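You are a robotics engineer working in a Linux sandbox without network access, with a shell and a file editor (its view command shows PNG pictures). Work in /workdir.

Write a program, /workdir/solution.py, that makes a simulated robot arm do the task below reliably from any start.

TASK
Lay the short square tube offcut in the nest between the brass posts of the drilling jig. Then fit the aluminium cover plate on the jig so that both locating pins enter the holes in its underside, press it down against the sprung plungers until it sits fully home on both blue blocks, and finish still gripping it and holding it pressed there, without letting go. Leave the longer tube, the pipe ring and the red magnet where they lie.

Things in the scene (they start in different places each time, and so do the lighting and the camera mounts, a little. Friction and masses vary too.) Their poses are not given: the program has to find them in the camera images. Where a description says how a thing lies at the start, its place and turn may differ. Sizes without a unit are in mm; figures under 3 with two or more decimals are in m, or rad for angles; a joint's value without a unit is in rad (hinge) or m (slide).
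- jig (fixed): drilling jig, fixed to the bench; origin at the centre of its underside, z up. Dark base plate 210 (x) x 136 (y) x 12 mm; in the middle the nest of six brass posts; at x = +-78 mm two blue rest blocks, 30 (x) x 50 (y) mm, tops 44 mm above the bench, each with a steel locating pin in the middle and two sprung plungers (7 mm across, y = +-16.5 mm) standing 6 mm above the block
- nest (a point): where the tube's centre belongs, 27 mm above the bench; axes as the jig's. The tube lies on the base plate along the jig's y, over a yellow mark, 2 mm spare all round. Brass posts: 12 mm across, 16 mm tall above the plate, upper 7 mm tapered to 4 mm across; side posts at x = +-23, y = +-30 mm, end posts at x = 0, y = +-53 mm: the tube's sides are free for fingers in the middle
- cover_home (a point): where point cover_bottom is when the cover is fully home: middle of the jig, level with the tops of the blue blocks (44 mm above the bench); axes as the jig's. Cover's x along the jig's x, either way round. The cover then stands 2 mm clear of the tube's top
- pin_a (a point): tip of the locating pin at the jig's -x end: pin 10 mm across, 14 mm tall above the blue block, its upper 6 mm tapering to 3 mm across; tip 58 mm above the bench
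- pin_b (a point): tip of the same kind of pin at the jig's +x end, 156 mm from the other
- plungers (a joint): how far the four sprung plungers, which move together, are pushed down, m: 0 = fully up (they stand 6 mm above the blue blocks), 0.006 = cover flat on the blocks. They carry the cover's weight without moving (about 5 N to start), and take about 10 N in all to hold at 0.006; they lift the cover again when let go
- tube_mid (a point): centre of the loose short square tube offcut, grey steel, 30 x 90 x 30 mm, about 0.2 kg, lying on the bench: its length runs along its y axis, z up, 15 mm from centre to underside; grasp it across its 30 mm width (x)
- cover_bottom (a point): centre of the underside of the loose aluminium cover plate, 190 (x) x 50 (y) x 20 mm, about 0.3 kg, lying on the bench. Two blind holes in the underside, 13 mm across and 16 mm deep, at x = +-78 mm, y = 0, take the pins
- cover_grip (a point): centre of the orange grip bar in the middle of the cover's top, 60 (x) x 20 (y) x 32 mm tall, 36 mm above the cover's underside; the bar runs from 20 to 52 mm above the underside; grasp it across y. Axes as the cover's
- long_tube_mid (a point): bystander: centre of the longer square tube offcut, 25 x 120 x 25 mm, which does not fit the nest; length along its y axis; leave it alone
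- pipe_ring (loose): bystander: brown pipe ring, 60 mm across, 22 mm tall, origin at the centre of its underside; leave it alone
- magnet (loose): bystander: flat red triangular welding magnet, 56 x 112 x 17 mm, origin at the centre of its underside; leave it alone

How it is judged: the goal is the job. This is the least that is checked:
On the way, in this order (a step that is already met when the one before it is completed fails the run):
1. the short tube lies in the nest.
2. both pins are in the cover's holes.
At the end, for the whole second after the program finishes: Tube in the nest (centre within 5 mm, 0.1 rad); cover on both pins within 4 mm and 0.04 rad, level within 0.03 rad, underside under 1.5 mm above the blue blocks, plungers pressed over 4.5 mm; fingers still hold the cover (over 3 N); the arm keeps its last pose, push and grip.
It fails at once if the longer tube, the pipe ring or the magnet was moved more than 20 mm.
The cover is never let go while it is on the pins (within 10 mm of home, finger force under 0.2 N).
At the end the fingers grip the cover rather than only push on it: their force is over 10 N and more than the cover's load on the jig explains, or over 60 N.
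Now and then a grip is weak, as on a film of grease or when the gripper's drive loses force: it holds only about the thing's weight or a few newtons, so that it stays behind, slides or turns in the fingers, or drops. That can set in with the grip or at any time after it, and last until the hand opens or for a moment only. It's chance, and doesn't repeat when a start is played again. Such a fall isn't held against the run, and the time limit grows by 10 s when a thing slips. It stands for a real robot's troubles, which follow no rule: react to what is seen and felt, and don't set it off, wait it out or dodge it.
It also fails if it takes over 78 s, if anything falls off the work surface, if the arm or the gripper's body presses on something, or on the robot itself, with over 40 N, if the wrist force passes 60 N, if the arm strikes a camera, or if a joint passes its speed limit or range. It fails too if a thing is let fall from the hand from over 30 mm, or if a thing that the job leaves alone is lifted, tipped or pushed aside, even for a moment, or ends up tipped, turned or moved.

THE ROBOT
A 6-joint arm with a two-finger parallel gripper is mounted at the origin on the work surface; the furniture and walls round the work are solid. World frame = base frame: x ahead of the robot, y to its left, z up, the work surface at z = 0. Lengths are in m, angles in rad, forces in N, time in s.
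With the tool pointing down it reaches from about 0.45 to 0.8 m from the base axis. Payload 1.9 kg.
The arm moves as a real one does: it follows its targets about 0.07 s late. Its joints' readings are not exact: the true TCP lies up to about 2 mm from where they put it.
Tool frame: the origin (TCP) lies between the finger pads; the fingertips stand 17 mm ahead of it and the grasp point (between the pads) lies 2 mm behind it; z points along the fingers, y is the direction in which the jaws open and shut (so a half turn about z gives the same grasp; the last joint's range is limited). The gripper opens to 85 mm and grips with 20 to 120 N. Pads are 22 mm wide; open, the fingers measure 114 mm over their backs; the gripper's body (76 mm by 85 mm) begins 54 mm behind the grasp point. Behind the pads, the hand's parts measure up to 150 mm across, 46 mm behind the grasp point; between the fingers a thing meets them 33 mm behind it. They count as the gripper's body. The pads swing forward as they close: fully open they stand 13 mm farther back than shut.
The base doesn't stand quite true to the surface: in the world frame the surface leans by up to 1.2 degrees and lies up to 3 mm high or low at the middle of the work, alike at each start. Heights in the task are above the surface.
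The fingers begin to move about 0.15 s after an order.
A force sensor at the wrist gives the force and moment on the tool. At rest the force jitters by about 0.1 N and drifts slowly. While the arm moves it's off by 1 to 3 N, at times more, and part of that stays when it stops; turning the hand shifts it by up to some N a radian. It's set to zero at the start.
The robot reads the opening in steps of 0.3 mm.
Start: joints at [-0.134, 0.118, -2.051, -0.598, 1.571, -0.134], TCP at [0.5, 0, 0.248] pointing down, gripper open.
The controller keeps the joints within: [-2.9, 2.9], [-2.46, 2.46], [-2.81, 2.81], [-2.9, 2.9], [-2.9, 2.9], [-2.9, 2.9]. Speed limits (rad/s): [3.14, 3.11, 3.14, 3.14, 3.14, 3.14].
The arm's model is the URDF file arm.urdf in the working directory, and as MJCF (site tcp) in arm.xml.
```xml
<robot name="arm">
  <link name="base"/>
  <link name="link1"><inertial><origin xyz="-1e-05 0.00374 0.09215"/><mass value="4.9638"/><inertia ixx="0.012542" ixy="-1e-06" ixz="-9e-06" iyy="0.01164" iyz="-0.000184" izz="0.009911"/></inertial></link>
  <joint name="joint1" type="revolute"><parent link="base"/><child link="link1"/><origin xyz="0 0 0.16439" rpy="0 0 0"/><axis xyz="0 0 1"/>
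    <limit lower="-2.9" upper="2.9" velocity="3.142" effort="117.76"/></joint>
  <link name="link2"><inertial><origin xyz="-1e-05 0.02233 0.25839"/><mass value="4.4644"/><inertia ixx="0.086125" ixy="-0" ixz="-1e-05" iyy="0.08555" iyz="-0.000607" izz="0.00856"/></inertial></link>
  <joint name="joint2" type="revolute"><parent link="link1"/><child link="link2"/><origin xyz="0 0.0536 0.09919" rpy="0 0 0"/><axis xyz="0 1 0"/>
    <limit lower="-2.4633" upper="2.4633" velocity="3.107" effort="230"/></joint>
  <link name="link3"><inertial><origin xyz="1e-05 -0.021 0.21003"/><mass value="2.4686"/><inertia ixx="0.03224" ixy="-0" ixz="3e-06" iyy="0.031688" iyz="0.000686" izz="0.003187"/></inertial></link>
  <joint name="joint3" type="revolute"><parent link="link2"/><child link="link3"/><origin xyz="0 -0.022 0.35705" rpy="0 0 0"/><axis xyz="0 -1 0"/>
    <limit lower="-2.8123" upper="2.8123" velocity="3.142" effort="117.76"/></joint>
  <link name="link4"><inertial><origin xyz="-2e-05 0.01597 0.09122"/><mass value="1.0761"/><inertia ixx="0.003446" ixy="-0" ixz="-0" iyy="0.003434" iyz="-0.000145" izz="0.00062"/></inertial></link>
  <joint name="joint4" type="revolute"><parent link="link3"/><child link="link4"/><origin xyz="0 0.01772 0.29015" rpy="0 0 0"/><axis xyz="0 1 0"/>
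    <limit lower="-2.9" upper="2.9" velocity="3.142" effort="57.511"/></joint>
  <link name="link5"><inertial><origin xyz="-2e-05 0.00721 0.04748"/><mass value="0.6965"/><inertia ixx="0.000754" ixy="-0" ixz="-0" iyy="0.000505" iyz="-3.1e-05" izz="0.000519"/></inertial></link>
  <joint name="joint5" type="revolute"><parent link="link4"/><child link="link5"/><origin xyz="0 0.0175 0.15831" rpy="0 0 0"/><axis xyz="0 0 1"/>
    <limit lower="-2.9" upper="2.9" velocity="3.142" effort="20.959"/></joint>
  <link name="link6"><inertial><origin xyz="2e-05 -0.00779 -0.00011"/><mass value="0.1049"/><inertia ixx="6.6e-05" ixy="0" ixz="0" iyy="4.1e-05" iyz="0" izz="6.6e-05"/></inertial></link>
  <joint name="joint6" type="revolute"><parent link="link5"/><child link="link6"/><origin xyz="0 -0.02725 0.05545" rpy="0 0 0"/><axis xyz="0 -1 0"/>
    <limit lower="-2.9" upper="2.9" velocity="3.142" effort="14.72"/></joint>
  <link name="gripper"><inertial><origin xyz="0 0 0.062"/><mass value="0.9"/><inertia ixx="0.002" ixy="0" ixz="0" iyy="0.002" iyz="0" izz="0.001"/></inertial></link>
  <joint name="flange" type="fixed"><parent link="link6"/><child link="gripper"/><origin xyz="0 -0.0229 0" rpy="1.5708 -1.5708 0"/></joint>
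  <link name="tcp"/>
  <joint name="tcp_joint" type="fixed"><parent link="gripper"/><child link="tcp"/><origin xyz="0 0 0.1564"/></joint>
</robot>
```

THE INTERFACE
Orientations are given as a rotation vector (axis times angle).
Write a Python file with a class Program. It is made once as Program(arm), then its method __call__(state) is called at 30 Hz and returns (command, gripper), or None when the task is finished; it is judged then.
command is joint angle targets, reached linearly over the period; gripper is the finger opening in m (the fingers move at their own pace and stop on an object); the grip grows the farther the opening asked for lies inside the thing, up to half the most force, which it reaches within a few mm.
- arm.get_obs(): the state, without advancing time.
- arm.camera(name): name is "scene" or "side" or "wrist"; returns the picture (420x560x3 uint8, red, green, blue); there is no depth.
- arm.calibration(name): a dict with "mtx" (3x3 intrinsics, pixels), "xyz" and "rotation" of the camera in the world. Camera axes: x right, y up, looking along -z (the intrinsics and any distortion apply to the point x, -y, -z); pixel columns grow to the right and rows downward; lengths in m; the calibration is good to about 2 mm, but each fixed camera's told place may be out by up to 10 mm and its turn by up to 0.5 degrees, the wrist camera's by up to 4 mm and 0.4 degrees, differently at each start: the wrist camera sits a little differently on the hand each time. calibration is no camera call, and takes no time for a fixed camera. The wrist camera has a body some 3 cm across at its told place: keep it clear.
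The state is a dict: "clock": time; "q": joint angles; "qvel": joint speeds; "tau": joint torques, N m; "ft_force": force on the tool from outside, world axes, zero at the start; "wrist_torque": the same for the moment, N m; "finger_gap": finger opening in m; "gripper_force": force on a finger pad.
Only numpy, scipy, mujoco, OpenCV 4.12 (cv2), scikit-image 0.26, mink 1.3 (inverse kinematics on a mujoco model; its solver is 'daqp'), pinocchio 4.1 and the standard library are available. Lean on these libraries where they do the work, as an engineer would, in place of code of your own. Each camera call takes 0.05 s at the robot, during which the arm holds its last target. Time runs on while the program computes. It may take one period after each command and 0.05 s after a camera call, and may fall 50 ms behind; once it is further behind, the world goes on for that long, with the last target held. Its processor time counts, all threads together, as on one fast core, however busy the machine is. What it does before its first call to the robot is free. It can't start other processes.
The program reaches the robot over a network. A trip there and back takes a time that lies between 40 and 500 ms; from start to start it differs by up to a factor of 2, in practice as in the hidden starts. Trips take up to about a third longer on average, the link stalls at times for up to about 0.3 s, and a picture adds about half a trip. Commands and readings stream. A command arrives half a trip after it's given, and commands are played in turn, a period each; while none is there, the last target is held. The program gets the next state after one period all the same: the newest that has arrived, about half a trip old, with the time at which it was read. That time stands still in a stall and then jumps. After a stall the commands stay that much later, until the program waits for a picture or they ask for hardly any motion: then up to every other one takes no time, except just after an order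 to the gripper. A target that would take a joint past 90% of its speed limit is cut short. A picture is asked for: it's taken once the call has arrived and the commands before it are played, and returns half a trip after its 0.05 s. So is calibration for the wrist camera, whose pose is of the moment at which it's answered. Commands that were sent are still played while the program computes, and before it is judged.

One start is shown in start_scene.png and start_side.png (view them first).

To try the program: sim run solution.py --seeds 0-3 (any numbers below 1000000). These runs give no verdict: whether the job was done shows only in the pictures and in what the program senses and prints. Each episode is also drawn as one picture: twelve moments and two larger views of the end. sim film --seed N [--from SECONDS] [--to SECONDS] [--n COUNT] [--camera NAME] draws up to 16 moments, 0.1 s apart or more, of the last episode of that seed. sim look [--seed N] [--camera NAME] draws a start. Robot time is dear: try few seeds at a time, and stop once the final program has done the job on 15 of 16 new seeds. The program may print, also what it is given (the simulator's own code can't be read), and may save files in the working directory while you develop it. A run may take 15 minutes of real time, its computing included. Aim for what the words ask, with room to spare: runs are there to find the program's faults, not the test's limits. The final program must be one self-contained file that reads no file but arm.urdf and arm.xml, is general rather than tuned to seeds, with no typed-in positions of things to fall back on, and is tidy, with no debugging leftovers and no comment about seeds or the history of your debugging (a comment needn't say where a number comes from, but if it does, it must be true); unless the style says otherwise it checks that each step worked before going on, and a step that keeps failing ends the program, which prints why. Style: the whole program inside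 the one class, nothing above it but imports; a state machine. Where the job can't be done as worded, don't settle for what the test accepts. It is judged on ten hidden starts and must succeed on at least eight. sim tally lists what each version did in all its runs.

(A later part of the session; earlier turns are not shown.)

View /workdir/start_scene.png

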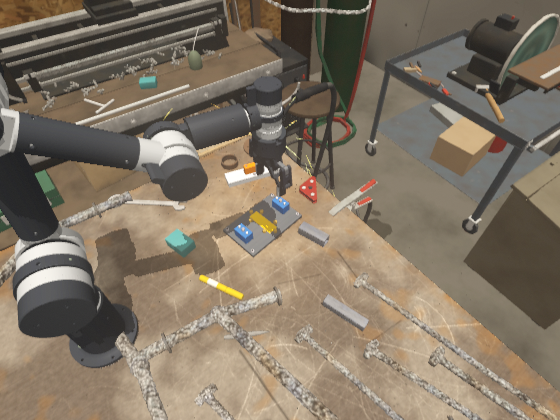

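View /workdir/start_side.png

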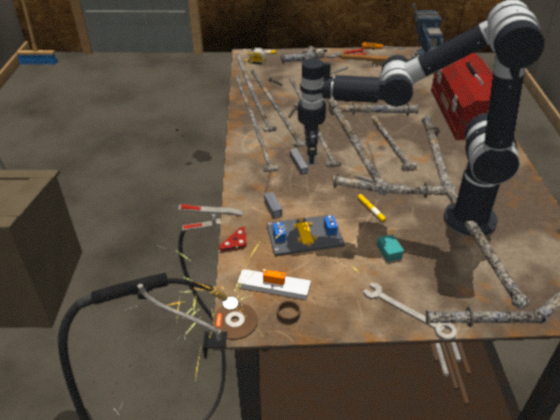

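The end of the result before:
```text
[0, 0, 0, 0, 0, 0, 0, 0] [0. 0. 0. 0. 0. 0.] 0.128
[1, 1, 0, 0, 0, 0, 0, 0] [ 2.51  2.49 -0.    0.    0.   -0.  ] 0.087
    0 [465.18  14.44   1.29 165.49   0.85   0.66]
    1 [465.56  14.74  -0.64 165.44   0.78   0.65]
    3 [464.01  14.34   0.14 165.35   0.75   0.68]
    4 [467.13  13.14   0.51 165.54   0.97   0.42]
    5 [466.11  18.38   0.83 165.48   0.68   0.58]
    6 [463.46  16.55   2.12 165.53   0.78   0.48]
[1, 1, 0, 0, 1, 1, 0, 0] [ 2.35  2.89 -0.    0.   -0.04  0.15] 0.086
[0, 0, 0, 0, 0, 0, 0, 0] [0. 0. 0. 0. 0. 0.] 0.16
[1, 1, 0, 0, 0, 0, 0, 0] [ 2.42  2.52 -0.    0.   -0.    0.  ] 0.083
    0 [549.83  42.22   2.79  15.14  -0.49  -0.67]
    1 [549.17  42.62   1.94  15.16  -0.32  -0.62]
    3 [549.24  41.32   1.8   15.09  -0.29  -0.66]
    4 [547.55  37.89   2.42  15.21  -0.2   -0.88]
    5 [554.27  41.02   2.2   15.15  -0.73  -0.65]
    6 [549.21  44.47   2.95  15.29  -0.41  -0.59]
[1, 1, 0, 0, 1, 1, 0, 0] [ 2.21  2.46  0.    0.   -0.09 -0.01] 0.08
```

```bash
cd /workdir; cat > solution.py <<'E'
from collections import Counter
from types import SimpleNamespace

import cv2
import mink
import mujoco
import numpy as np
from scipy.optimize import least_squares
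from scipy.spatial.transform import Rotation


class Program:
    PERIOD = 1 / 30
    OPEN = 0.085
    DOWN = np.diag([1.0, -1.0, -1.0, 1.0])
    CORNERS = np.array([(x, y, z) for x in (-.5, .5) for y in (-.5, .5) for z in (-.5, .5)])
    SHAPES = {
        "jig": [((0, 0, .006), (.210, .136, .012), .0025, "grey"),
                ((-.078, 0, .028), (.030, .050, .032), .0025, "blue"),
                ((.078, 0, .028), (.030, .050, .032), .0025, "blue")],
        "tube": [((0, 0, .015), (.090, .030, .030), .0005, "grey")],
        "cover": [((0, 0, .010), (.190, .050, .020), .0005, "grey"),
                  ((0, 0, .036), (.060, .020, .032), .0025, "orange")],
    }
    GRIP_WIDTH = {"tube": .030, "cover": .020}
    GRIP_HEIGHT = {"tube": .023, "cover": .041}
    CARRY_HEIGHT = .072
    ON_BENCH = (.02, .02, .002, .005, .005, .3)
    MOUNT_SPREAD = (.0025, .0025, .0025, .004, .004, .004)

    def __init__(self, arm):
        cv2.setNumThreads(1)
        self.arm = arm
        model = mujoco.MjModel.from_xml_path("arm.xml")
        self.commanded = mink.Configuration(model)
        self.measured = mink.Configuration(model)
        self.task = mink.FrameTask("tcp", "site", position_cost=1.0, orientation_cost=1.0)
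        self.limits = [mink.ConfigurationLimit(model)]
        self.state = arm.get_obs()
        self.commanded.update(self.state["q"])
        self.goal = self.tool_pose()
        self.jaw = self.OPEN
        self.stale = 0
        told = arm.calibration("wrist")
        self.mtx = np.array(told["mtx"])
        self.mount = np.linalg.inv(self.goal) @ self.frame(told["xyz"], told["rotation"]) @ self.DOWN
        self.jig = np.eye(4)
        self.item = "tube"
        self.machine = self.run()

    def __call__(self, state):
        self.stale = self.stale + 1 if state["clock"] <= self.state["clock"] else 0
        self.state = state
        return next(self.machine, None)

    def run(self):
        state = self.find_jig
        while state is not None:
            print(f"{self.state['clock']:5.1f} s  {state.__name__}")
            state = yield from state()

    # ---- states

    def find_jig(self):
        self.jig, self.survey = yield from self.scan("jig", (-.1, .3))
        return self.measure_jig

    def measure_jig(self):
        if self.jig[0, 0] < 0:
            self.jig = self.jig @ self.frame(rotvec=(0, 0, np.pi))
        views = []
        for turn, tilt, height in ((np.pi / 2, .3, .15), (0, 0, .19), (-np.pi / 2, .3, .15)):
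            pose = self.jig @ self.frame((0, 0, height), (0, 0, turn)) @ self.DOWN
            yield from self.move(pose @ self.frame((-.25 * tilt, 0, 0), (0, tilt, 0)))
            views.append((yield from self.look()))
        self.jig, support = self.fit("jig", self.jig, views, (.02, .02, .01, .03, .03, .1), self.MOUNT_SPREAD,
                                     reaches=(16, 10, 6, 3, 2, 2))
        return self.find_item

    def find_item(self):
        self.lying = self.detect(self.item, self.survey)
        if self.lying is None:
            self.lying, _ = yield from self.scan(self.item, (-.3, .4) if self.item == "tube" else (.45, 0))
        return self.grasp

    def grasp(self):
        self.lying = self.nearest_turn(self.lying)
        yield from self.move(self.lying @ self.frame((0, 0, .14 if self.item == "tube" else .19)) @ self.DOWN)
        view = yield from self.look()
        self.lying, support = self.fit(self.item, self.lying, [view], self.ON_BENCH)
        self.in_hand = self.DOWN @ self.frame((0, 0, -self.GRIP_HEIGHT[self.item]))
        pose = self.lying @ np.linalg.inv(self.in_hand)
        self.jaw = self.GRIP_WIDTH[self.item] + .018
        yield from self.move(self.raised(pose, .035))
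        yield from self.settle()
        yield from self.move(pose, .06)
        yield from self.settle()
        self.jaw = 0.0
        yield from self.wait(1.0)
        return self.lift

    def lift(self):
        yield from self.move(self.raised(self.goal, .025), .1)
        yield from self.look()
        return self.carry

    def carry(self):
        yield from self.move(self.raised(self.goal, self.CARRY_HEIGHT - .025))
        turn = np.pi / 2 if self.item == "tube" else 0
        self.home = self.nearest_turn(self.jig @ self.frame((0, 0, .012 if self.item == "tube" else .044), (0, 0, turn)))
        yield from self.move(self.raised(self.home, self.CARRY_HEIGHT - (.012 if self.item == "tube" else .044)) @ np.linalg.inv(self.in_hand))
        yield from self.look()
        return self.seat_tube if self.item == "tube" else self.press_cover

    def seat_tube(self):
        pose = self.home @ np.linalg.inv(self.in_hand)
        yield from self.move(self.raised(pose, .020))
        yield from self.settle()
        zero = self.state["ft_force"]
        yield from self.lower(.016, .02, 6, zero)
        yield from self.lower(.009, .005, 4, zero)
        yield from self.wait(.5)
        self.jaw = .046
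        yield from self.wait(.6)
        yield from self.move(self.raised(pose, .12))
        self.jaw = self.OPEN
        yield from self.look()
        self.item = "cover"
        return self.find_item

    def press_cover(self):
        pose = self.home @ np.linalg.inv(self.in_hand)
        yield from self.move(self.raised(pose, .018))
        yield from self.settle()
        zero = self.state["ft_force"]
        yield from self.lower(.012, .012, 8, zero)
        yield from self.lower(.014, .003, 16, zero)
        yield from self.wait(2)
        yield from self.look()
        return None

    # ---- geometry

    @staticmethod
    def frame(xyz=(0, 0, 0), rotvec=(0, 0, 0)):
        pose = np.eye(4)
        pose[:3, :3] = cv2.Rodrigues(np.array(rotvec, float))[0]
        pose[:3, 3] = xyz
        return pose

    @staticmethod
    def heading(pose):
        return np.arctan2(pose[1, 0], pose[0, 0])

    def raised(self, pose, height):
        return self.frame(self.jig[:3, 2] * height) @ pose

    def nearest_turn(self, pose):
        def cost(option):
            bearing = np.arctan2(option[1, 3], option[0, 3])
            return abs(self.heading(option) - self.heading(self.goal)) + 10 * (abs(self.heading(option) - bearing) > 2.2)
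        return min((pose, pose @ self.frame(rotvec=(0, 0, np.pi))), key=cost)

    def tool_pose(self):
        self.measured.update(self.state["q"])
        return self.measured.get_transform_frame_to_world("tcp", "site").as_matrix()

    # ---- motion

    def command(self, pose):
        self.goal = pose
        self.task.set_target(mink.SE3.from_matrix(pose))
        for _ in range(2):
            step = mink.solve_ik(self.commanded, [self.task], 1.0, "daqp", damping=1e-6, limits=self.limits)
            self.commanded.integrate_inplace(step, 1.0)
        return self.commanded.q, self.jaw

    def wait(self, seconds):
        for _ in range(round(seconds / self.PERIOD)):
            yield self.command(self.goal)

    def settle(self):
        for _ in range(60):
            yield self.command(self.goal)
            if abs(self.state["q"] - self.commanded.q).max() < .002 and abs(self.state["qvel"]).max() < .012:
                return

    def move(self, target, speed=.22):
        def coordinates(pose):
            angles = Rotation.from_matrix((pose @ self.DOWN)[:3, :3]).as_euler("ZYX")
            return np.r_[np.hypot(*pose[:2, 3]), np.arctan2(pose[1, 3], pose[0, 3]), pose[2, 3], angles]
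        start, end = coordinates(self.goal), coordinates(target)
        distance = np.linalg.norm(target[:3, 3] - self.goal[:3, 3])
        turn = abs((end - start)[3:] - ((end - start)[1], 0, 0)).max()
        seconds = max(distance / speed, np.sqrt(distance / .2), turn / 1.25, np.sqrt(turn / 2), .2)
        for u in np.linspace(0, 1, int(seconds / self.PERIOD) + 2)[1:]:
            radius, bearing, z, *angles = start + (end - start) * u ** 3 * (10 - 15 * u + 6 * u * u)
            yield self.command(self.frame((radius * np.cos(bearing), radius * np.sin(bearing), z),
                                          Rotation.from_euler("ZYX", angles).as_rotvec()) @ self.DOWN)

    def lower(self, distance, speed, force, zero):
        while distance > 0:
            if (self.state["ft_force"] - zero) @ self.jig[:3, 2] > force:
                return True
            step = speed * self.PERIOD * (self.stale < 2)
            distance -= step
            yield self.command(self.raised(self.goal, -step))
        return False

    # ---- vision

    def look(self):
        yield from self.settle()
        picture = self.arm.camera("wrist")
        self.state = self.arm.get_obs()
        return self.make_view(picture, self.tool_pose(), self.state["finger_gap"])

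    def scan(self, name, bearings):
        for bearing in bearings:
            yield from self.move(self.frame(rotvec=(0, 0, bearing)) @ self.frame((.62, 0, .33)) @ self.DOWN)
            view = yield from self.look()
            pose = self.detect(name, view)
            if pose is not None:
                return pose, view
        return None, None

    def project(self, to_camera, points):
        p = (points @ to_camera[:3, :3].T + to_camera[:3, 3]) @ self.mtx.T
        return p[..., :2] / p[..., 2:]

    @staticmethod
    def sample(image, pixels):
        return cv2.remap(image, pixels.astype(np.float32), None, cv2.INTER_LINEAR)

    def make_view(self, picture, tool, gap):
        rgb = picture.astype(np.float32) + 4
        warmth = np.log(rgb[..., 0] / rgb[..., 2])
        clear = np.zeros(warmth.shape, np.uint8)
        clear[2:-2, 2:-2] = 1
        back = .013 * (gap / self.OPEN) ** 2
        for side in (-1, 1):
            for centre, size in (((0, side * (gap / 2 + .005), -.003 - back), (.026, .016, .042)),
                                 ((0, side * (gap / 2 + .018), -.040 - back), (.036, .040, .036))):
                hull = self.project(np.linalg.inv(self.mount), centre + self.CORNERS * size)
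                cv2.fillConvexPoly(clear, cv2.convexHull(hull.astype(np.int32)), 0)
        return SimpleNamespace(rgb=rgb, warmth=warmth, clear=clear.astype(np.float32), tool=tool)

    def silhouette(self, name, to_camera):
        eye = np.linalg.inv(to_camera)[:3, 3]
        rows = []
        for centre, size, radius, colour in self.SHAPES[name]:
            centre, half = np.array(centre), np.array(size) / 2 - radius
            for along, i, j in ((0, 1, 2), (1, 2, 0), (2, 0, 1)):
                for si, sj in ((1, 1), (1, -1), (-1, 1), (-1, -1)):
                    di, dj = si * (eye - centre)[i] - half[i], sj * (eye - centre)[j] - half[j]
                    if di * dj >= 0:
                        continue
                    outward = np.zeros(3)
                    outward[[i, j]] = np.array([si * abs(dj), sj * abs(di)]) / np.hypot(di, dj)
                    points = np.zeros((max(2, int(size[along] / .004)), 3))
                    points[:, along] = np.linspace(-1, 1, len(points)) * (half[along] - .002)
                    points[:, i], points[:, j] = si * half[i], sj * half[j]
                    points += centre + radius * outward
                    normal = to_camera[:2, :3] @ outward
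                    extra = [*normal / np.linalg.norm(normal), -1 if colour == "orange" else 1]
                    rows.append(np.hstack([points, np.tile(extra, (len(points), 1))]))
        rows = np.vstack(rows)
        return rows[:, :3], rows[:, 3:5], rows[:, 5]

    def match_edges(self, name, pose, view, reach):
        to_camera = np.linalg.inv(view.tool @ self.mount) @ pose
        points, normals, polarity = self.silhouette(name, to_camera)
        pixels = self.project(to_camera, points)
        offsets = np.arange(-reach - 1, reach + 1.1, .5)
        rays = pixels[:, None] + offsets[:, None] * normals[:, None]
        visible = self.sample(view.clear, rays).min(axis=1) > .9
        profile = self.sample(view.warmth, rays) * polarity[:, None]
        steps = profile[:, 4:] - profile[:, :-4]
        best = np.argmax(steps * (1 - .4 * (offsets[2:-2] / reach) ** 2), axis=1)
        found = visible & (steps[np.arange(len(best)), best] > .08)
        pixels = pixels + offsets[best + 2, None] * normals
        across = np.linspace(-2, 2, 9)
        rgb = self.sample(view.rgb, pixels[:, None] + (polarity[:, None] * across)[..., None] * normals[:, None])
        tint = rgb[..., 0] * rgb[:, :1, 2] - rgb[..., 2] * rgb[:, :1, 0]
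        share = np.clip(tint / np.maximum(tint[:, -1:], 1), 0, 1)
        pixels += (polarity * (2.25 - share.sum(axis=1) / 2))[:, None] * normals
        return points[found], normals[found], pixels[found], visible

    def fit(self, name, guess, views, spread, mount_spread=(), reaches=(10, 6, 3, 2)):
        scale, mount = np.r_[spread, mount_spread], self.mount

        def poses(x):
            d = x * scale
            return guess @ self.frame(d[:3], d[3:6]), mount @ self.frame(d[6:9], d[9:]) if mount_spread else mount

        def errors(x):
            pose, camera = poses(x)
            return np.concatenate([((self.project(np.linalg.inv(view.tool @ camera) @ pose, points) - pixels) * normals).sum(axis=1)
                                   for view, (points, normals, pixels, _) in zip(views, edges)])

        def residuals(x):
            e = errors(x) / (reach / 4)
            return np.r_[.5 * np.sign(e) * np.sqrt(np.log1p(e * e)), x]

        x = np.zeros(len(scale))
        pose = guess
        for reach in reaches:
            edges = [self.match_edges(name, pose, view, reach) for view in views]
            x = least_squares(residuals, x, method="lm", ftol=1e-3, max_nfev=12 * len(x)).x
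            pose, self.mount = poses(x)
        visible = np.concatenate([edge[3] for edge in edges])
        return pose, np.sum(abs(errors(x)) < 1) / max(visible.sum(), .7 * len(visible))

    def detect(self, name, view):
        cell, n = .003, 240
        camera = np.linalg.inv(self.jig) @ view.tool @ self.mount
        centre = (camera[:3, 3] - camera[:3, 2] * camera[2, 3] / camera[2, 2])[:2]
        ticks = (np.arange(n) - n // 2) * cell
        grid = np.dstack([*np.meshgrid(centre[0] + ticks, centre[1] + ticks), np.zeros((n, n))])
        tint = view.warmth - np.percentile(view.warmth[view.clear > 0], 65)
        colours = {"grey": -tint / .25, "blue": (-tint - .6) / .2, "orange": (tint - .4) / .2}
        yaws = np.linspace(0, np.pi, 24, endpoint=False)
        score = np.zeros((len(yaws), n, n), np.float32)
        u, v = np.meshgrid(*[np.arange(-46, 47) * cell] * 2)
        for (x, _, z), size, _, colour in self.SHAPES[name]:
            pixels = self.project(np.linalg.inv(camera), grid + (0, 0, z))
            plan = self.sample(np.clip(colours[colour], 0, 1).astype(np.float32) * view.clear, pixels)
            for k, yaw in enumerate(yaws):
                out = np.maximum(abs(u * np.cos(yaw) + v * np.sin(yaw) - x) - size[0] / 2,
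                                 abs(v * np.cos(yaw) - u * np.sin(yaw)) - size[1] / 2)
                inside, ring = out < 0, (out > 0) & (out < .012)
                score[k] += cv2.filter2D(plan, -1, inside / inside.sum() - ring / ring.sum())
        best = score.max(axis=0) / len(self.SHAPES[name])
        if name != "jig":
            best[(abs(grid[..., 0]) < .11) & (abs(grid[..., 1]) < .075)] = 0
        for _ in range(8):
            _, peak, _, (col, row) = cv2.minMaxLoc(best)
            if peak < .25:
                break
            guess = self.jig @ self.frame(grid[row, col], (0, 0, yaws[score[:, row, col].argmax()]))
            pose, support = self.fit(name, guess, [view], (.02, .02, .004, .015, .015, .3))
            if support > .7:
                return pose
            cv2.circle(best, (col, row), 12, 0, -1)
        return None
E
cat > dev_tail.py <<'E'

import pickle
Base = Program
class Program(Base):
    def __init__(self, arm):
        self.log=[]; self.pics=[]; self.fits=[]
        super().__init__(arm); self.m0=self.mount; self.tag=int(arm.calibration('scene')['xyz'][0]*1e6)
    def sh(self,T): return np.r_[T[:3,3]*1e3,np.degrees(Rotation.from_matrix(T[:3,:3]).as_euler('ZYX'))].round(2).tolist()
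    def make_view(self,picture,tool,gap):
        self.pics.append(dict(picture=picture,tool=tool,gap=gap,mount=self.mount,jig=self.jig,item=self.item,t=self.state['clock'],in_hand=getattr(self,'in_hand',None),mtx=self.mtx))
        return super().make_view(picture,tool,gap)
    def fit(self,name,guess,views,spread,*a,**k):
        m=self.mount; p,s=super().fit(name,guess,views,spread,*a,**k)
        if s>.6 or spread[2]!=.004:
            held=self.state['finger_gap']<.04
            print('        fit',name,'hand' if held else '',self.sh(self.DOWN@np.linalg.inv(views[0].tool)@p if held else p),round(s,2))
        if len(views)>2: print('        mount',self.sh(np.linalg.inv(self.m0)@self.mount))
        return p,s
    def __call__(self,st):
        try: r=super().__call__(st)
        except Exception:
            import traceback; print(traceback.format_exc()); r=None
        self.log.append(np.r_[st['clock'],self.goal[:3,3],self.tool_pose()[:3,3],st['ft_force'],st['finger_gap'],st['gripper_force'],self.jaw,st['wrist_torque']])
        if r is None:
            print('        end',self.tag,st['ft_force'].round(1),round(st['gripper_force'],1),st['finger_gap'])
            pickle.dump((np.array(self.log),self.pics),open('d/r_%d.pkl'%self.tag,'wb'))
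        return r
E
cat > show.py <<'E'
import pickle,sys,cv2,numpy as np
L,P=pickle.load(open(f'd/r_{sys.argv[1]}.pkl','rb'))
I=[p['picture'][...,::-1].copy() for p in P]
for i,(im,p) in enumerate(zip(I,P)): cv2.putText(im,f"{i} {p['t']:.1f}",(5,20),0,.7,(0,255,0),2)
if len(sys.argv)>2: I=I[int(sys.argv[2]):][:16]
while len(I)%4: I.append(I[0]*0)
cv2.imwrite('m.png',cv2.resize(np.vstack([np.hstack(I[k:k+4]) for k in range(0,len(I),4)]),None,fx=.85,fy=.85,interpolation=cv2.INTER_AREA))
E
cat solution.py dev_tail.py > dev.py; sim run dev.py --seeds 3
```

```text
seed 3: ran (43.53 s, 0.68 s of it while the program computed)
  peaks (forces smoothed over 0.04 s; joint_speed as a share of its limit): {'wrist_N': 18.1, 'joint_speed': 0.81}
  printed:
      0.1 s  find_jig
            fit jig  [480.89, 104.03, 3.86, 2.37, -0.69, -0.3] 0.95
      1.5 s  measure_jig
            fit jig  [478.85, 102.95, -1.9, 2.94, -0.59, -0.64] 0.93
            mount [-0.63, 0.32, 3.82, -0.37, 0.32, 0.21]
      7.9 s  find_item
            fit tube  [637.26, -86.18, 1.36, 96.03, 0.63, -0.42] 1.0
      7.9 s  grasp
            fit tube  [636.99, -86.16, 1.64, -84.02, -0.62, 0.43] 1.0
     13.4 s  lift
     14.7 s  carry
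     16.9 s  seat_tube
     22.3 s  find_item
            fit cover  [512.01, 325.85, -3.63, 137.94, 0.9, 0.33] 0.97
     24.3 s  grasp
            fit cover  [511.66, 326.13, -4.15, -42.11, -0.86, -0.12] 1.0
     29.8 s  lift
     31.0 s  carry
     33.4 s  press_cover
            end 182211 [-4.5 -0.4 17.6] 52.9 0.019296
seed 3 drawn, picture: /workdir/pics/film_4_3.png
1 run
```

```bash
cd /workdir; python show.py 182211; cat > lg.py <<'E'
import pickle,sys,numpy as np
np.set_printoptions(precision=1,suppress=True,linewidth=170)
L,P=pickle.load(open(f'd/r_{sys.argv[1]}.pkl','rb'))
a,b,n=float(sys.argv[2]),float(sys.argv[3]),int(sys.argv[4])
for r in L[(L[:,0]>a)&(L[:,0]<b)][::n]: print('%.2f'%r[0],'zc %.1f z %.1f'%(r[3]*1e3,r[6]*1e3),'exy',(r[4:6]-r[1:3])*1e3,'F',r[7:10],'gap %.1f gf %.1f jaw %.0f'%(r[10]*1e3,r[11],r[12]*1e3))
E
python lg.py 182211 11 14.7 4; echo;python lg.py 182211 17 21.5 4; echo; python lg.py 182211 33.5 45 4
```

View /workdir/m.png

View /workdir/pics/film_4_3.png

```text
11.02 zc 59.6 z 58.7 exy [0.2 0.5] F [-0.  -0.4 -0. ] gap 48.0 gf 0.0 jaw 48
11.08 zc 59.6 z 58.5 exy [-0.1  0.4] F [ 0.  -0.2 -0.4] gap 48.0 gf 0.0 jaw 48
11.28 zc 57.0 z 59.3 exy [-0.1  0. ] F [-0.1 -0.4 -0.3] gap 48.0 gf 0.0 jaw 48
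11.41 zc 45.8 z 59.5 exy [-0.1  0.1] F [-0.  -0.2 -0.2] gap 48.0 gf 0.0 jaw 48
11.53 zc 32.0 z 60.1 exy [0.6 0. ] F [-0.3 -0.1  0.6] gap 48.0 gf 0.0 jaw 48
11.68 zc 25.0 z 48.1 exy [0.3 0.1] F [ 0.2 -0.3  0.3] gap 48.0 gf 0.0 jaw 48
11.81 zc 24.6 z 30.6 exy [-2.1  0.5] F [-1.  -0.  -1.6] gap 48.0 gf 0.0 jaw 48
11.94 zc 24.6 z 22.3 exy [-2.   0.4] F [ 0.1  0.  -0.8] gap 48.0 gf 0.0 jaw 48
12.07 zc 24.6 z 23.0 exy [-0.8  0.1] F [-0.  -0.5 -0.3] gap 48.0 gf 0.0 jaw 48
12.21 zc 24.6 z 23.1 exy [-0.7  0.1] F [-0.2 -0.2 -0.1] gap 48.0 gf 0.0 jaw 48
12.34 zc 24.6 z 23.2 exy [-0.6  0.1] F [-0.1 -0.4 -0.2] gap 48.0 gf 0.0 jaw 48
12.47 zc 24.6 z 23.7 exy [-0.4  0. ] F [-0.2 -0.5 -0.3] gap 48.0 gf 0.0 jaw 0
12.59 zc 24.6 z 24.3 exy [-0.1 -0. ] F [-0.1 -0.2 -0.4] gap 48.0 gf 0.0 jaw 0
12.74 zc 24.6 z 24.6 exy [-0. -0.] F [-0.1 -0.3 -0.3] gap 48.0 gf 0.0 jaw 0
12.87 zc 24.6 z 24.6 exy [ 0.  -0.1] F [-0.1 -0.4 -0.3] gap 34.8 gf 0.0 jaw 0
12.99 zc 24.6 z 25.0 exy [ 0.3 -0.1] F [-0.2 -0.2 -3.2] gap 28.9 gf 62.7 jaw 0
13.14 zc 24.6 z 25.0 exy [ 0.3 -0.1] F [-0.1 -0.3 -2.6] gap 28.9 gf 62.7 jaw 0
13.28 zc 24.6 z 25.0 exy [ 0.3 -0.1] F [-0.2 -0.6 -2.4] gap 28.9 gf 62.7 jaw 0
13.41 zc 24.6 z 25.0 exy [ 0.3 -0.1] F [ 0.  -0.5 -2.4] gap 28.9 gf 62.7 jaw 0
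13.54 zc 31.1 z 25.0 exy [ 0.4 -0.2] F [-0.  -0.3 -2.5] gap 28.9 gf 62.7 jaw 0
13.68 zc 46.4 z 25.0 exy [ 0.5 -0.4] F [ 0.  -0.4 -2.5] gap 28.9 gf 62.7 jaw 0
13.81 zc 49.6 z 30.1 exy [ 0.9 -0.5] F [-0.7 -1.  -3.5] gap 28.9 gf 62.7 jaw 0
13.93 zc 49.6 z 47.2 exy [ 2.  -0.7] F [-0.5 -0.4 -1.4] gap 28.9 gf 62.7 jaw 0
14.07 zc 49.6 z 54.1 exy [ 2.3 -0.8] F [-0.8 -0.3 -2.8] gap 28.9 gf 62.7 jaw 0
14.21 zc 49.6 z 52.8 exy [ 1.2 -0.5] F [-0.2 -0.4 -2.3] gap 28.9 gf 62.7 jaw 0
14.34 zc 49.6 z 51.1 exy [ 0.6 -0.4] F [ 0.2 -0.4 -2.6] gap 28.9 gf 62.7 jaw 0

17.01 zc 87.3 z 93.2 exy [ 0.3 -0.1] F [-0.  -0.3 -2.1] gap 28.9 gf 62.7 jaw 0
17.15 zc 67.8 z 93.2 exy [-0.   0.1] F [ 0.  -0.3 -2.6] gap 28.9 gf 62.7 jaw 0
17.28 zc 54.0 z 91.2 exy [1.8 0.4] F [ 0.4 -0.7 -1.6] gap 28.9 gf 62.7 jaw 0
17.41 zc 53.1 z 72.8 exy [1.8 0.4] F [ 0.4 -1.1 -2.8] gap 28.9 gf 62.7 jaw 0
17.56 zc 53.1 z 53.4 exy [-0.5  0.2] F [-0.5 -0.4 -3.5] gap 28.9 gf 62.7 jaw 0
17.68 zc 51.8 z 52.7 exy [-0.5  0.2] F [ 0.1 -0.3 -2. ] gap 28.9 gf 62.7 jaw 0
17.82 zc 49.1 z 52.7 exy [-0.5  0.3] F [ 0.  -0.3 -2.1] gap 28.9 gf 62.7 jaw 0
17.95 zc 46.4 z 53.5 exy [0.4 0.4] F [-0.1 -0.3 -1.8] gap 28.9 gf 62.7 jaw 0
18.08 zc 43.8 z 50.8 exy [0.2 0.4] F [-0.1 -0.3 -2.1] gap 28.9 gf 62.7 jaw 0
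18.22 zc 41.1 z 46.7 exy [-0.6  0.3] F [ 0.5 -0.7 -2.1] gap 28.9 gf 62.7 jaw 0
18.36 zc 38.4 z 43.3 exy [-1.1  0.3] F [ 0.1 -0.  -2.2] gap 28.9 gf 62.7 jaw 0
18.48 zc 36.3 z 40.8 exy [-0.8  0.4] F [ 0.1 -0.1 -2.1] gap 28.9 gf 62.7 jaw 0
18.60 zc 35.6 z 38.7 exy [-0.4  0.4] F [ 0.2 -0.1 -2.2] gap 28.9 gf 62.7 jaw 0
18.75 zc 34.9 z 35.9 exy [-0.4  0.4] F [-0.1 -0.3 -2.6] gap 28.9 gf 62.7 jaw 0
18.89 zc 34.3 z 35.5 exy [-0.2  0.4] F [ 0.2 -0.3 -2.2] gap 28.9 gf 62.7 jaw 0
19.02 zc 33.6 z 35.1 exy [-0.   0.5] F [-0.  -0.2 -2.2] gap 28.9 gf 62.7 jaw 0
19.15 zc 32.9 z 34.3 exy [-0.1  0.4] F [ 0.1 -0.3 -2.4] gap 28.9 gf 62.7 jaw 0
19.29 zc 32.3 z 33.6 exy [-0.1  0.4] F [ 0.  -0.5 -2.2] gap 28.9 gf 62.7 jaw 0
19.43 zc 31.8 z 33.0 exy [0.  0.4] F [-1.  -0.5  1.8] gap 28.9 gf 63.1 jaw 0
19.56 zc 31.8 z 33.0 exy [0.7 0.3] F [-1.8  0.4  7.6] gap 28.9 gf 64.0 jaw 0
19.69 zc 31.8 z 33.0 exy [1.1 0.2] F [-2.6  0.2 10.5] gap 28.9 gf 64.3 jaw 0
19.82 zc 31.8 z 33.0 exy [1.1 0.2] F [-2.6  0.3 10.1] gap 28.9 gf 64.3 jaw 0
19.94 zc 31.8 z 33.0 exy [1.1 0.2] F [-2.5  0.3 10.1] gap 28.9 gf 64.3 jaw 46
20.06 zc 31.8 z 33.0 exy [1.1 0.2] F [-2.6  0.3 10.2] gap 28.9 gf 64.3 jaw 46
20.22 zc 31.8 z 33.0 exy [1.1 0.2] F [-2.6  0.3 10.1] gap 28.9 gf 64.3 jaw 46
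20.34 zc 31.8 z 32.6 exy [0.9 0.1] F [-0.3 -0.3 -0.3] gap 42.3 gf 0.0 jaw 46
20.48 zc 31.8 z 32.4 exy [ 0.8 -0. ] F [-0.1 -0.3 -0.1] gap 46.1 gf 0.0 jaw 46
20.62 zc 36.1 z 32.4 exy [ 0.9 -0.1] F [-0.  -0.2 -0.2] gap 46.1 gf 0.0 jaw 46
20.74 zc 57.2 z 32.4 exy [ 1.1 -0.3] F [-0.2 -0.3 -0.2] gap 46.1 gf 0.0 jaw 46
20.89 zc 92.4 z 33.6 exy [ 0.1 -0.8] F [ 0.1 -0.4 -0.8] gap 46.1 gf 0.0 jaw 46
21.02 zc 127.6 z 52.2 exy [ 0.1 -1.2] F [-0.6  0.3 -2.2] gap 46.1 gf 0.0 jaw 46
21.13 zc 148.8 z 82.4 exy [-1.  -1.6] F [ 1.   0.3 -0.2] gap 46.1 gf 0.0 jaw 46
21.28 zc 153.1 z 124.8 exy [-0.8 -1.6] F [-0.5  0.5  0.6] gap 46.1 gf 0.0 jaw 46
21.41 zc 153.1 z 147.9 exy [ 0.3 -1.5] F [-0.1  0.4  1.6] gap 46.1 gf 0.0 jaw 85

33.52 zc 104.8 z 111.1 exy [-0.1  0.1] F [ 0.1  0.  -3.2] gap 19.3 gf 52.9 jaw 0
33.64 zc 101.1 z 111.2 exy [-0.   0.1] F [-0.   0.4 -3.6] gap 19.3 gf 52.9 jaw 0
33.77 zc 101.1 z 108.0 exy [1.7 0.2] F [ 1.2  0.1 -2.3] gap 19.3 gf 52.9 jaw 0
33.90 zc 101.1 z 100.2 exy [-0.7  0. ] F [-0.3  0.1 -4.2] gap 19.3 gf 52.9 jaw 0
34.04 zc 99.5 z 100.3 exy [-0.6  0. ] F [ 0.  -0.  -3.2] gap 19.3 gf 52.9 jaw 0
34.18 zc 97.9 z 100.4 exy [-0.6  0.2] F [ 0.  -0.1 -3.2] gap 19.3 gf 52.9 jaw 0
34.31 zc 96.3 z 100.7 exy [0.4 0.1] F [ 0.3 -0.1 -3.1] gap 19.3 gf 52.9 jaw 0
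34.45 zc 94.7 z 98.6 exy [0.5 0. ] F [ 0.1 -0.1 -3. ] gap 19.3 gf 52.9 jaw 0
34.58 zc 93.1 z 96.8 exy [0.5 0. ] F [ 0.2 -0.1 -3.3] gap 19.3 gf 52.9 jaw 0
34.71 zc 91.5 z 94.9 exy [0.2 0. ] F [ 0.1 -0.  -3.2] gap 19.3 gf 52.9 jaw 0
34.84 zc 89.9 z 93.2 exy [0.1 0. ] F [ 0.1  0.1 -3. ] gap 19.3 gf 52.9 jaw 0
34.98 zc 88.6 z 91.5 exy [0. 0.] F [ 0.2  0.1 -2.9] gap 19.3 gf 52.9 jaw 0
35.10 zc 88.2 z 90.0 exy [0. 0.] F [-0.1 -0.  -3. ] gap 19.3 gf 52.9 jaw 0
35.24 zc 87.8 z 89.0 exy [0.4 0.1] F [-0.9 -0.1  1.6] gap 19.3 gf 53.0 jaw 0
35.38 zc 87.4 z 88.7 exy [0.4 0.1] F [-1.  -0.2  2.2] gap 19.3 gf 52.9 jaw 0
35.50 zc 87.0 z 88.3 exy [0.4 0.1] F [-0.2 -0.1  2.3] gap 19.3 gf 52.9 jaw 0
35.64 zc 86.6 z 87.8 exy [0.4 0.1] F [ 0.7 -0.   2.7] gap 19.3 gf 52.9 jaw 0
35.76 zc 86.2 z 87.4 exy [0.4 0.1] F [ 1.3 -0.2  3.1] gap 19.3 gf 52.9 jaw 0
35.89 zc 85.8 z 87.0 exy [0.3 0.1] F [ 1.4 -0.   3.5] gap 19.3 gf 52.9 jaw 0
36.04 zc 85.4 z 86.4 exy [0.2 0.1] F [1.6 0.2 3.9] gap 19.3 gf 52.9 jaw 0
36.17 zc 85.0 z 86.0 exy [0.2 0.1] F [1.6 0.2 4.3] gap 19.3 gf 52.9 jaw 0
36.31 zc 84.6 z 85.5 exy [0.1 0.1] F [1.6 0.3 4.5] gap 19.3 gf 52.9 jaw 0
36.44 zc 84.2 z 85.1 exy [0.1 0.1] F [ 1.5 -0.1  4.9] gap 19.3 gf 52.9 jaw 0
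36.57 zc 83.8 z 84.8 exy [0.1 0.1] F [1.6 0.  5.3] gap 19.3 gf 52.9 jaw 0
36.71 zc 83.4 z 84.3 exy [0.1 0.1] F [ 1.4 -0.1  5.5] gap 19.3 gf 52.9 jaw 0
36.82 zc 83.0 z 84.0 exy [0.1 0.1] F [ 1.2 -0.3  5.8] gap 19.3 gf 52.9 jaw 0
36.98 zc 82.6 z 83.6 exy [0.1 0.1] F [ 1.  -0.5  6. ] gap 19.3 gf 52.9 jaw 0
37.11 zc 82.2 z 83.1 exy [0.  0.1] F [ 0.8 -0.7  6. ] gap 19.3 gf 52.9 jaw 0
37.24 zc 81.8 z 82.6 exy [-0.   0.1] F [ 0.3 -0.3  6. ] gap 19.3 gf 52.9 jaw 0
37.38 zc 81.4 z 82.2 exy [-0.1  0.1] F [ 0.3 -0.7  6.2] gap 19.3 gf 52.9 jaw 0
37.50 zc 81.0 z 81.8 exy [-0.1  0.1] F [ 0.4 -0.8  6.1] gap 19.3 gf 52.9 jaw 0
37.65 zc 80.6 z 81.4 exy [-0.1  0.1] F [-0.1 -1.   7.2] gap 19.3 gf 53.3 jaw 0
37.77 zc 80.2 z 81.3 exy [0.1 0.1] F [-3.2 -0.7 11.4] gap 19.3 gf 53.5 jaw 0
37.91 zc 80.1 z 81.3 exy [0.3 0.2] F [-3.9 -0.1 14.4] gap 19.3 gf 53.3 jaw 0
38.03 zc 80.1 z 81.3 exy [0.6 0.2] F [-4.8 -0.4 17.3] gap 19.3 gf 53.3 jaw 0
38.17 zc 80.1 z 81.3 exy [0.7 0.2] F [-4.6 -0.4 17.5] gap 19.3 gf 52.9 jaw 0
38.31 zc 80.1 z 81.3 exy [0.7 0.2] F [-4.6 -0.3 17.5] gap 19.3 gf 52.9 jaw 0
38.45 zc 80.1 z 81.3 exy [0.7 0.2] F [-4.6 -0.4 17.6] gap 19.3 gf 52.9 jaw 0
38.58 zc 80.1 z 81.3 exy [0.7 0.2] F [-4.5 -0.4 17.5] gap 19.3 gf 52.9 jaw 0
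38.70 zc 80.1 z 81.3 exy [0.7 0.2] F [-4.6 -0.4 17.5] gap 19.3 gf 52.9 jaw 0
38.83 zc 80.1 z 81.3 exy [0.7 0.2] F [-4.6 -0.4 17.6] gap 19.3 gf 52.9 jaw 0
38.98 zc 80.1 z 81.3 exy [0.7 0.2] F [-4.6 -0.5 17.6] gap 19.3 gf 52.9 jaw 0
39.10 zc 80.1 z 81.3 exy [0.7 0.2] F [-4.6 -0.5 17.6] gap 19.3 gf 52.9 jaw 0
39.24 zc 80.1 z 81.3 exy [0.7 0.2] F [-4.7 -0.5 17.6] gap 19.3 gf 52.9 jaw 0
39.37 zc 80.1 z 81.3 exy [0.7 0.2] F [-4.6 -0.3 17.6] gap 19.3 gf 52.9 jaw 0
39.51 zc 80.1 z 81.3 exy [0.7 0.2] F [-4.5 -0.4 17.7] gap 19.3 gf 52.9 jaw 0
39.62 zc 80.1 z 81.3 exy [0.7 0.2] F [-4.6 -0.4 17.6] gap 19.3 gf 52.9 jaw 0
39.77 zc 80.1 z 81.3 exy [0.7 0.2] F [-4.6 -0.5 17.6] gap 19.3 gf 52.9 jaw 0
39.89 zc 80.1 z 81.3 exy [0.7 0.2] F [-4.6 -0.4 17.6] gap 19.3 gf 52.9 jaw 0
40.04 zc 80.1 z 81.3 exy [0.7 0.2] F [-4.6 -0.3 17.5] gap 19.3 gf 52.9 jaw 0
40.17 zc 80.1 z 81.3 exy [0.7 0.2] F [-4.5 -0.3 17.5] gap 19.3 gf 52.9 jaw 0
40.31 zc 80.1 z 81.3 exy [0.7 0.2] F [-4.6 -0.5 17.5] gap 19.3 gf 52.9 jaw 0
40.43 zc 80.1 z 81.3 exy [0.7 0.2] F [-4.6 -0.3 17.5] gap 19.3 gf 52.9 jaw 0
40.58 zc 80.1 z 81.3 exy [0.7 0.2] F [-4.6 -0.4 17.6] gap 19.3 gf 52.9 jaw 0
40.70 zc 80.1 z 81.3 exy [0.7 0.2] F [-4.6 -0.4 17.6] gap 19.3 gf 52.9 jaw 0
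40.85 zc 80.1 z 81.3 exy [0.7 0.2] F [-4.6 -0.4 17.5] gap 19.3 gf 52.9 jaw 0
40.97 zc 80.1 z 81.3 exy [0.7 0.2] F [-4.6 -0.4 17.5] gap 19.3 gf 52.9 jaw 0
41.10 zc 80.1 z 81.3 exy [0.7 0.2] F [-4.5 -0.4 17.6] gap 19.3 gf 52.9 jaw 0
41.22 zc 80.1 z 81.3 exy [0.7 0.2] F [-4.6 -0.3 17.5] gap 19.3 gf 52.9 jaw 0
41.38 zc 80.1 z 81.3 exy [0.7 0.2] F [-4.5 -0.4 17.6] gap 19.3 gf 52.9 jaw 0
41.51 zc 80.1 z 81.3 exy [0.7 0.2] F [-4.6 -0.5 17.7] gap 19.3 gf 52.9 jaw 0
41.65 zc 80.1 z 81.3 exy [0.7 0.2] F [-4.5 -0.3 17.6] gap 19.3 gf 52.9 jaw 0
41.77 zc 80.1 z 81.3 exy [0.7 0.2] F [-4.6 -0.4 17.5] gap 19.3 gf 52.9 jaw 0
```

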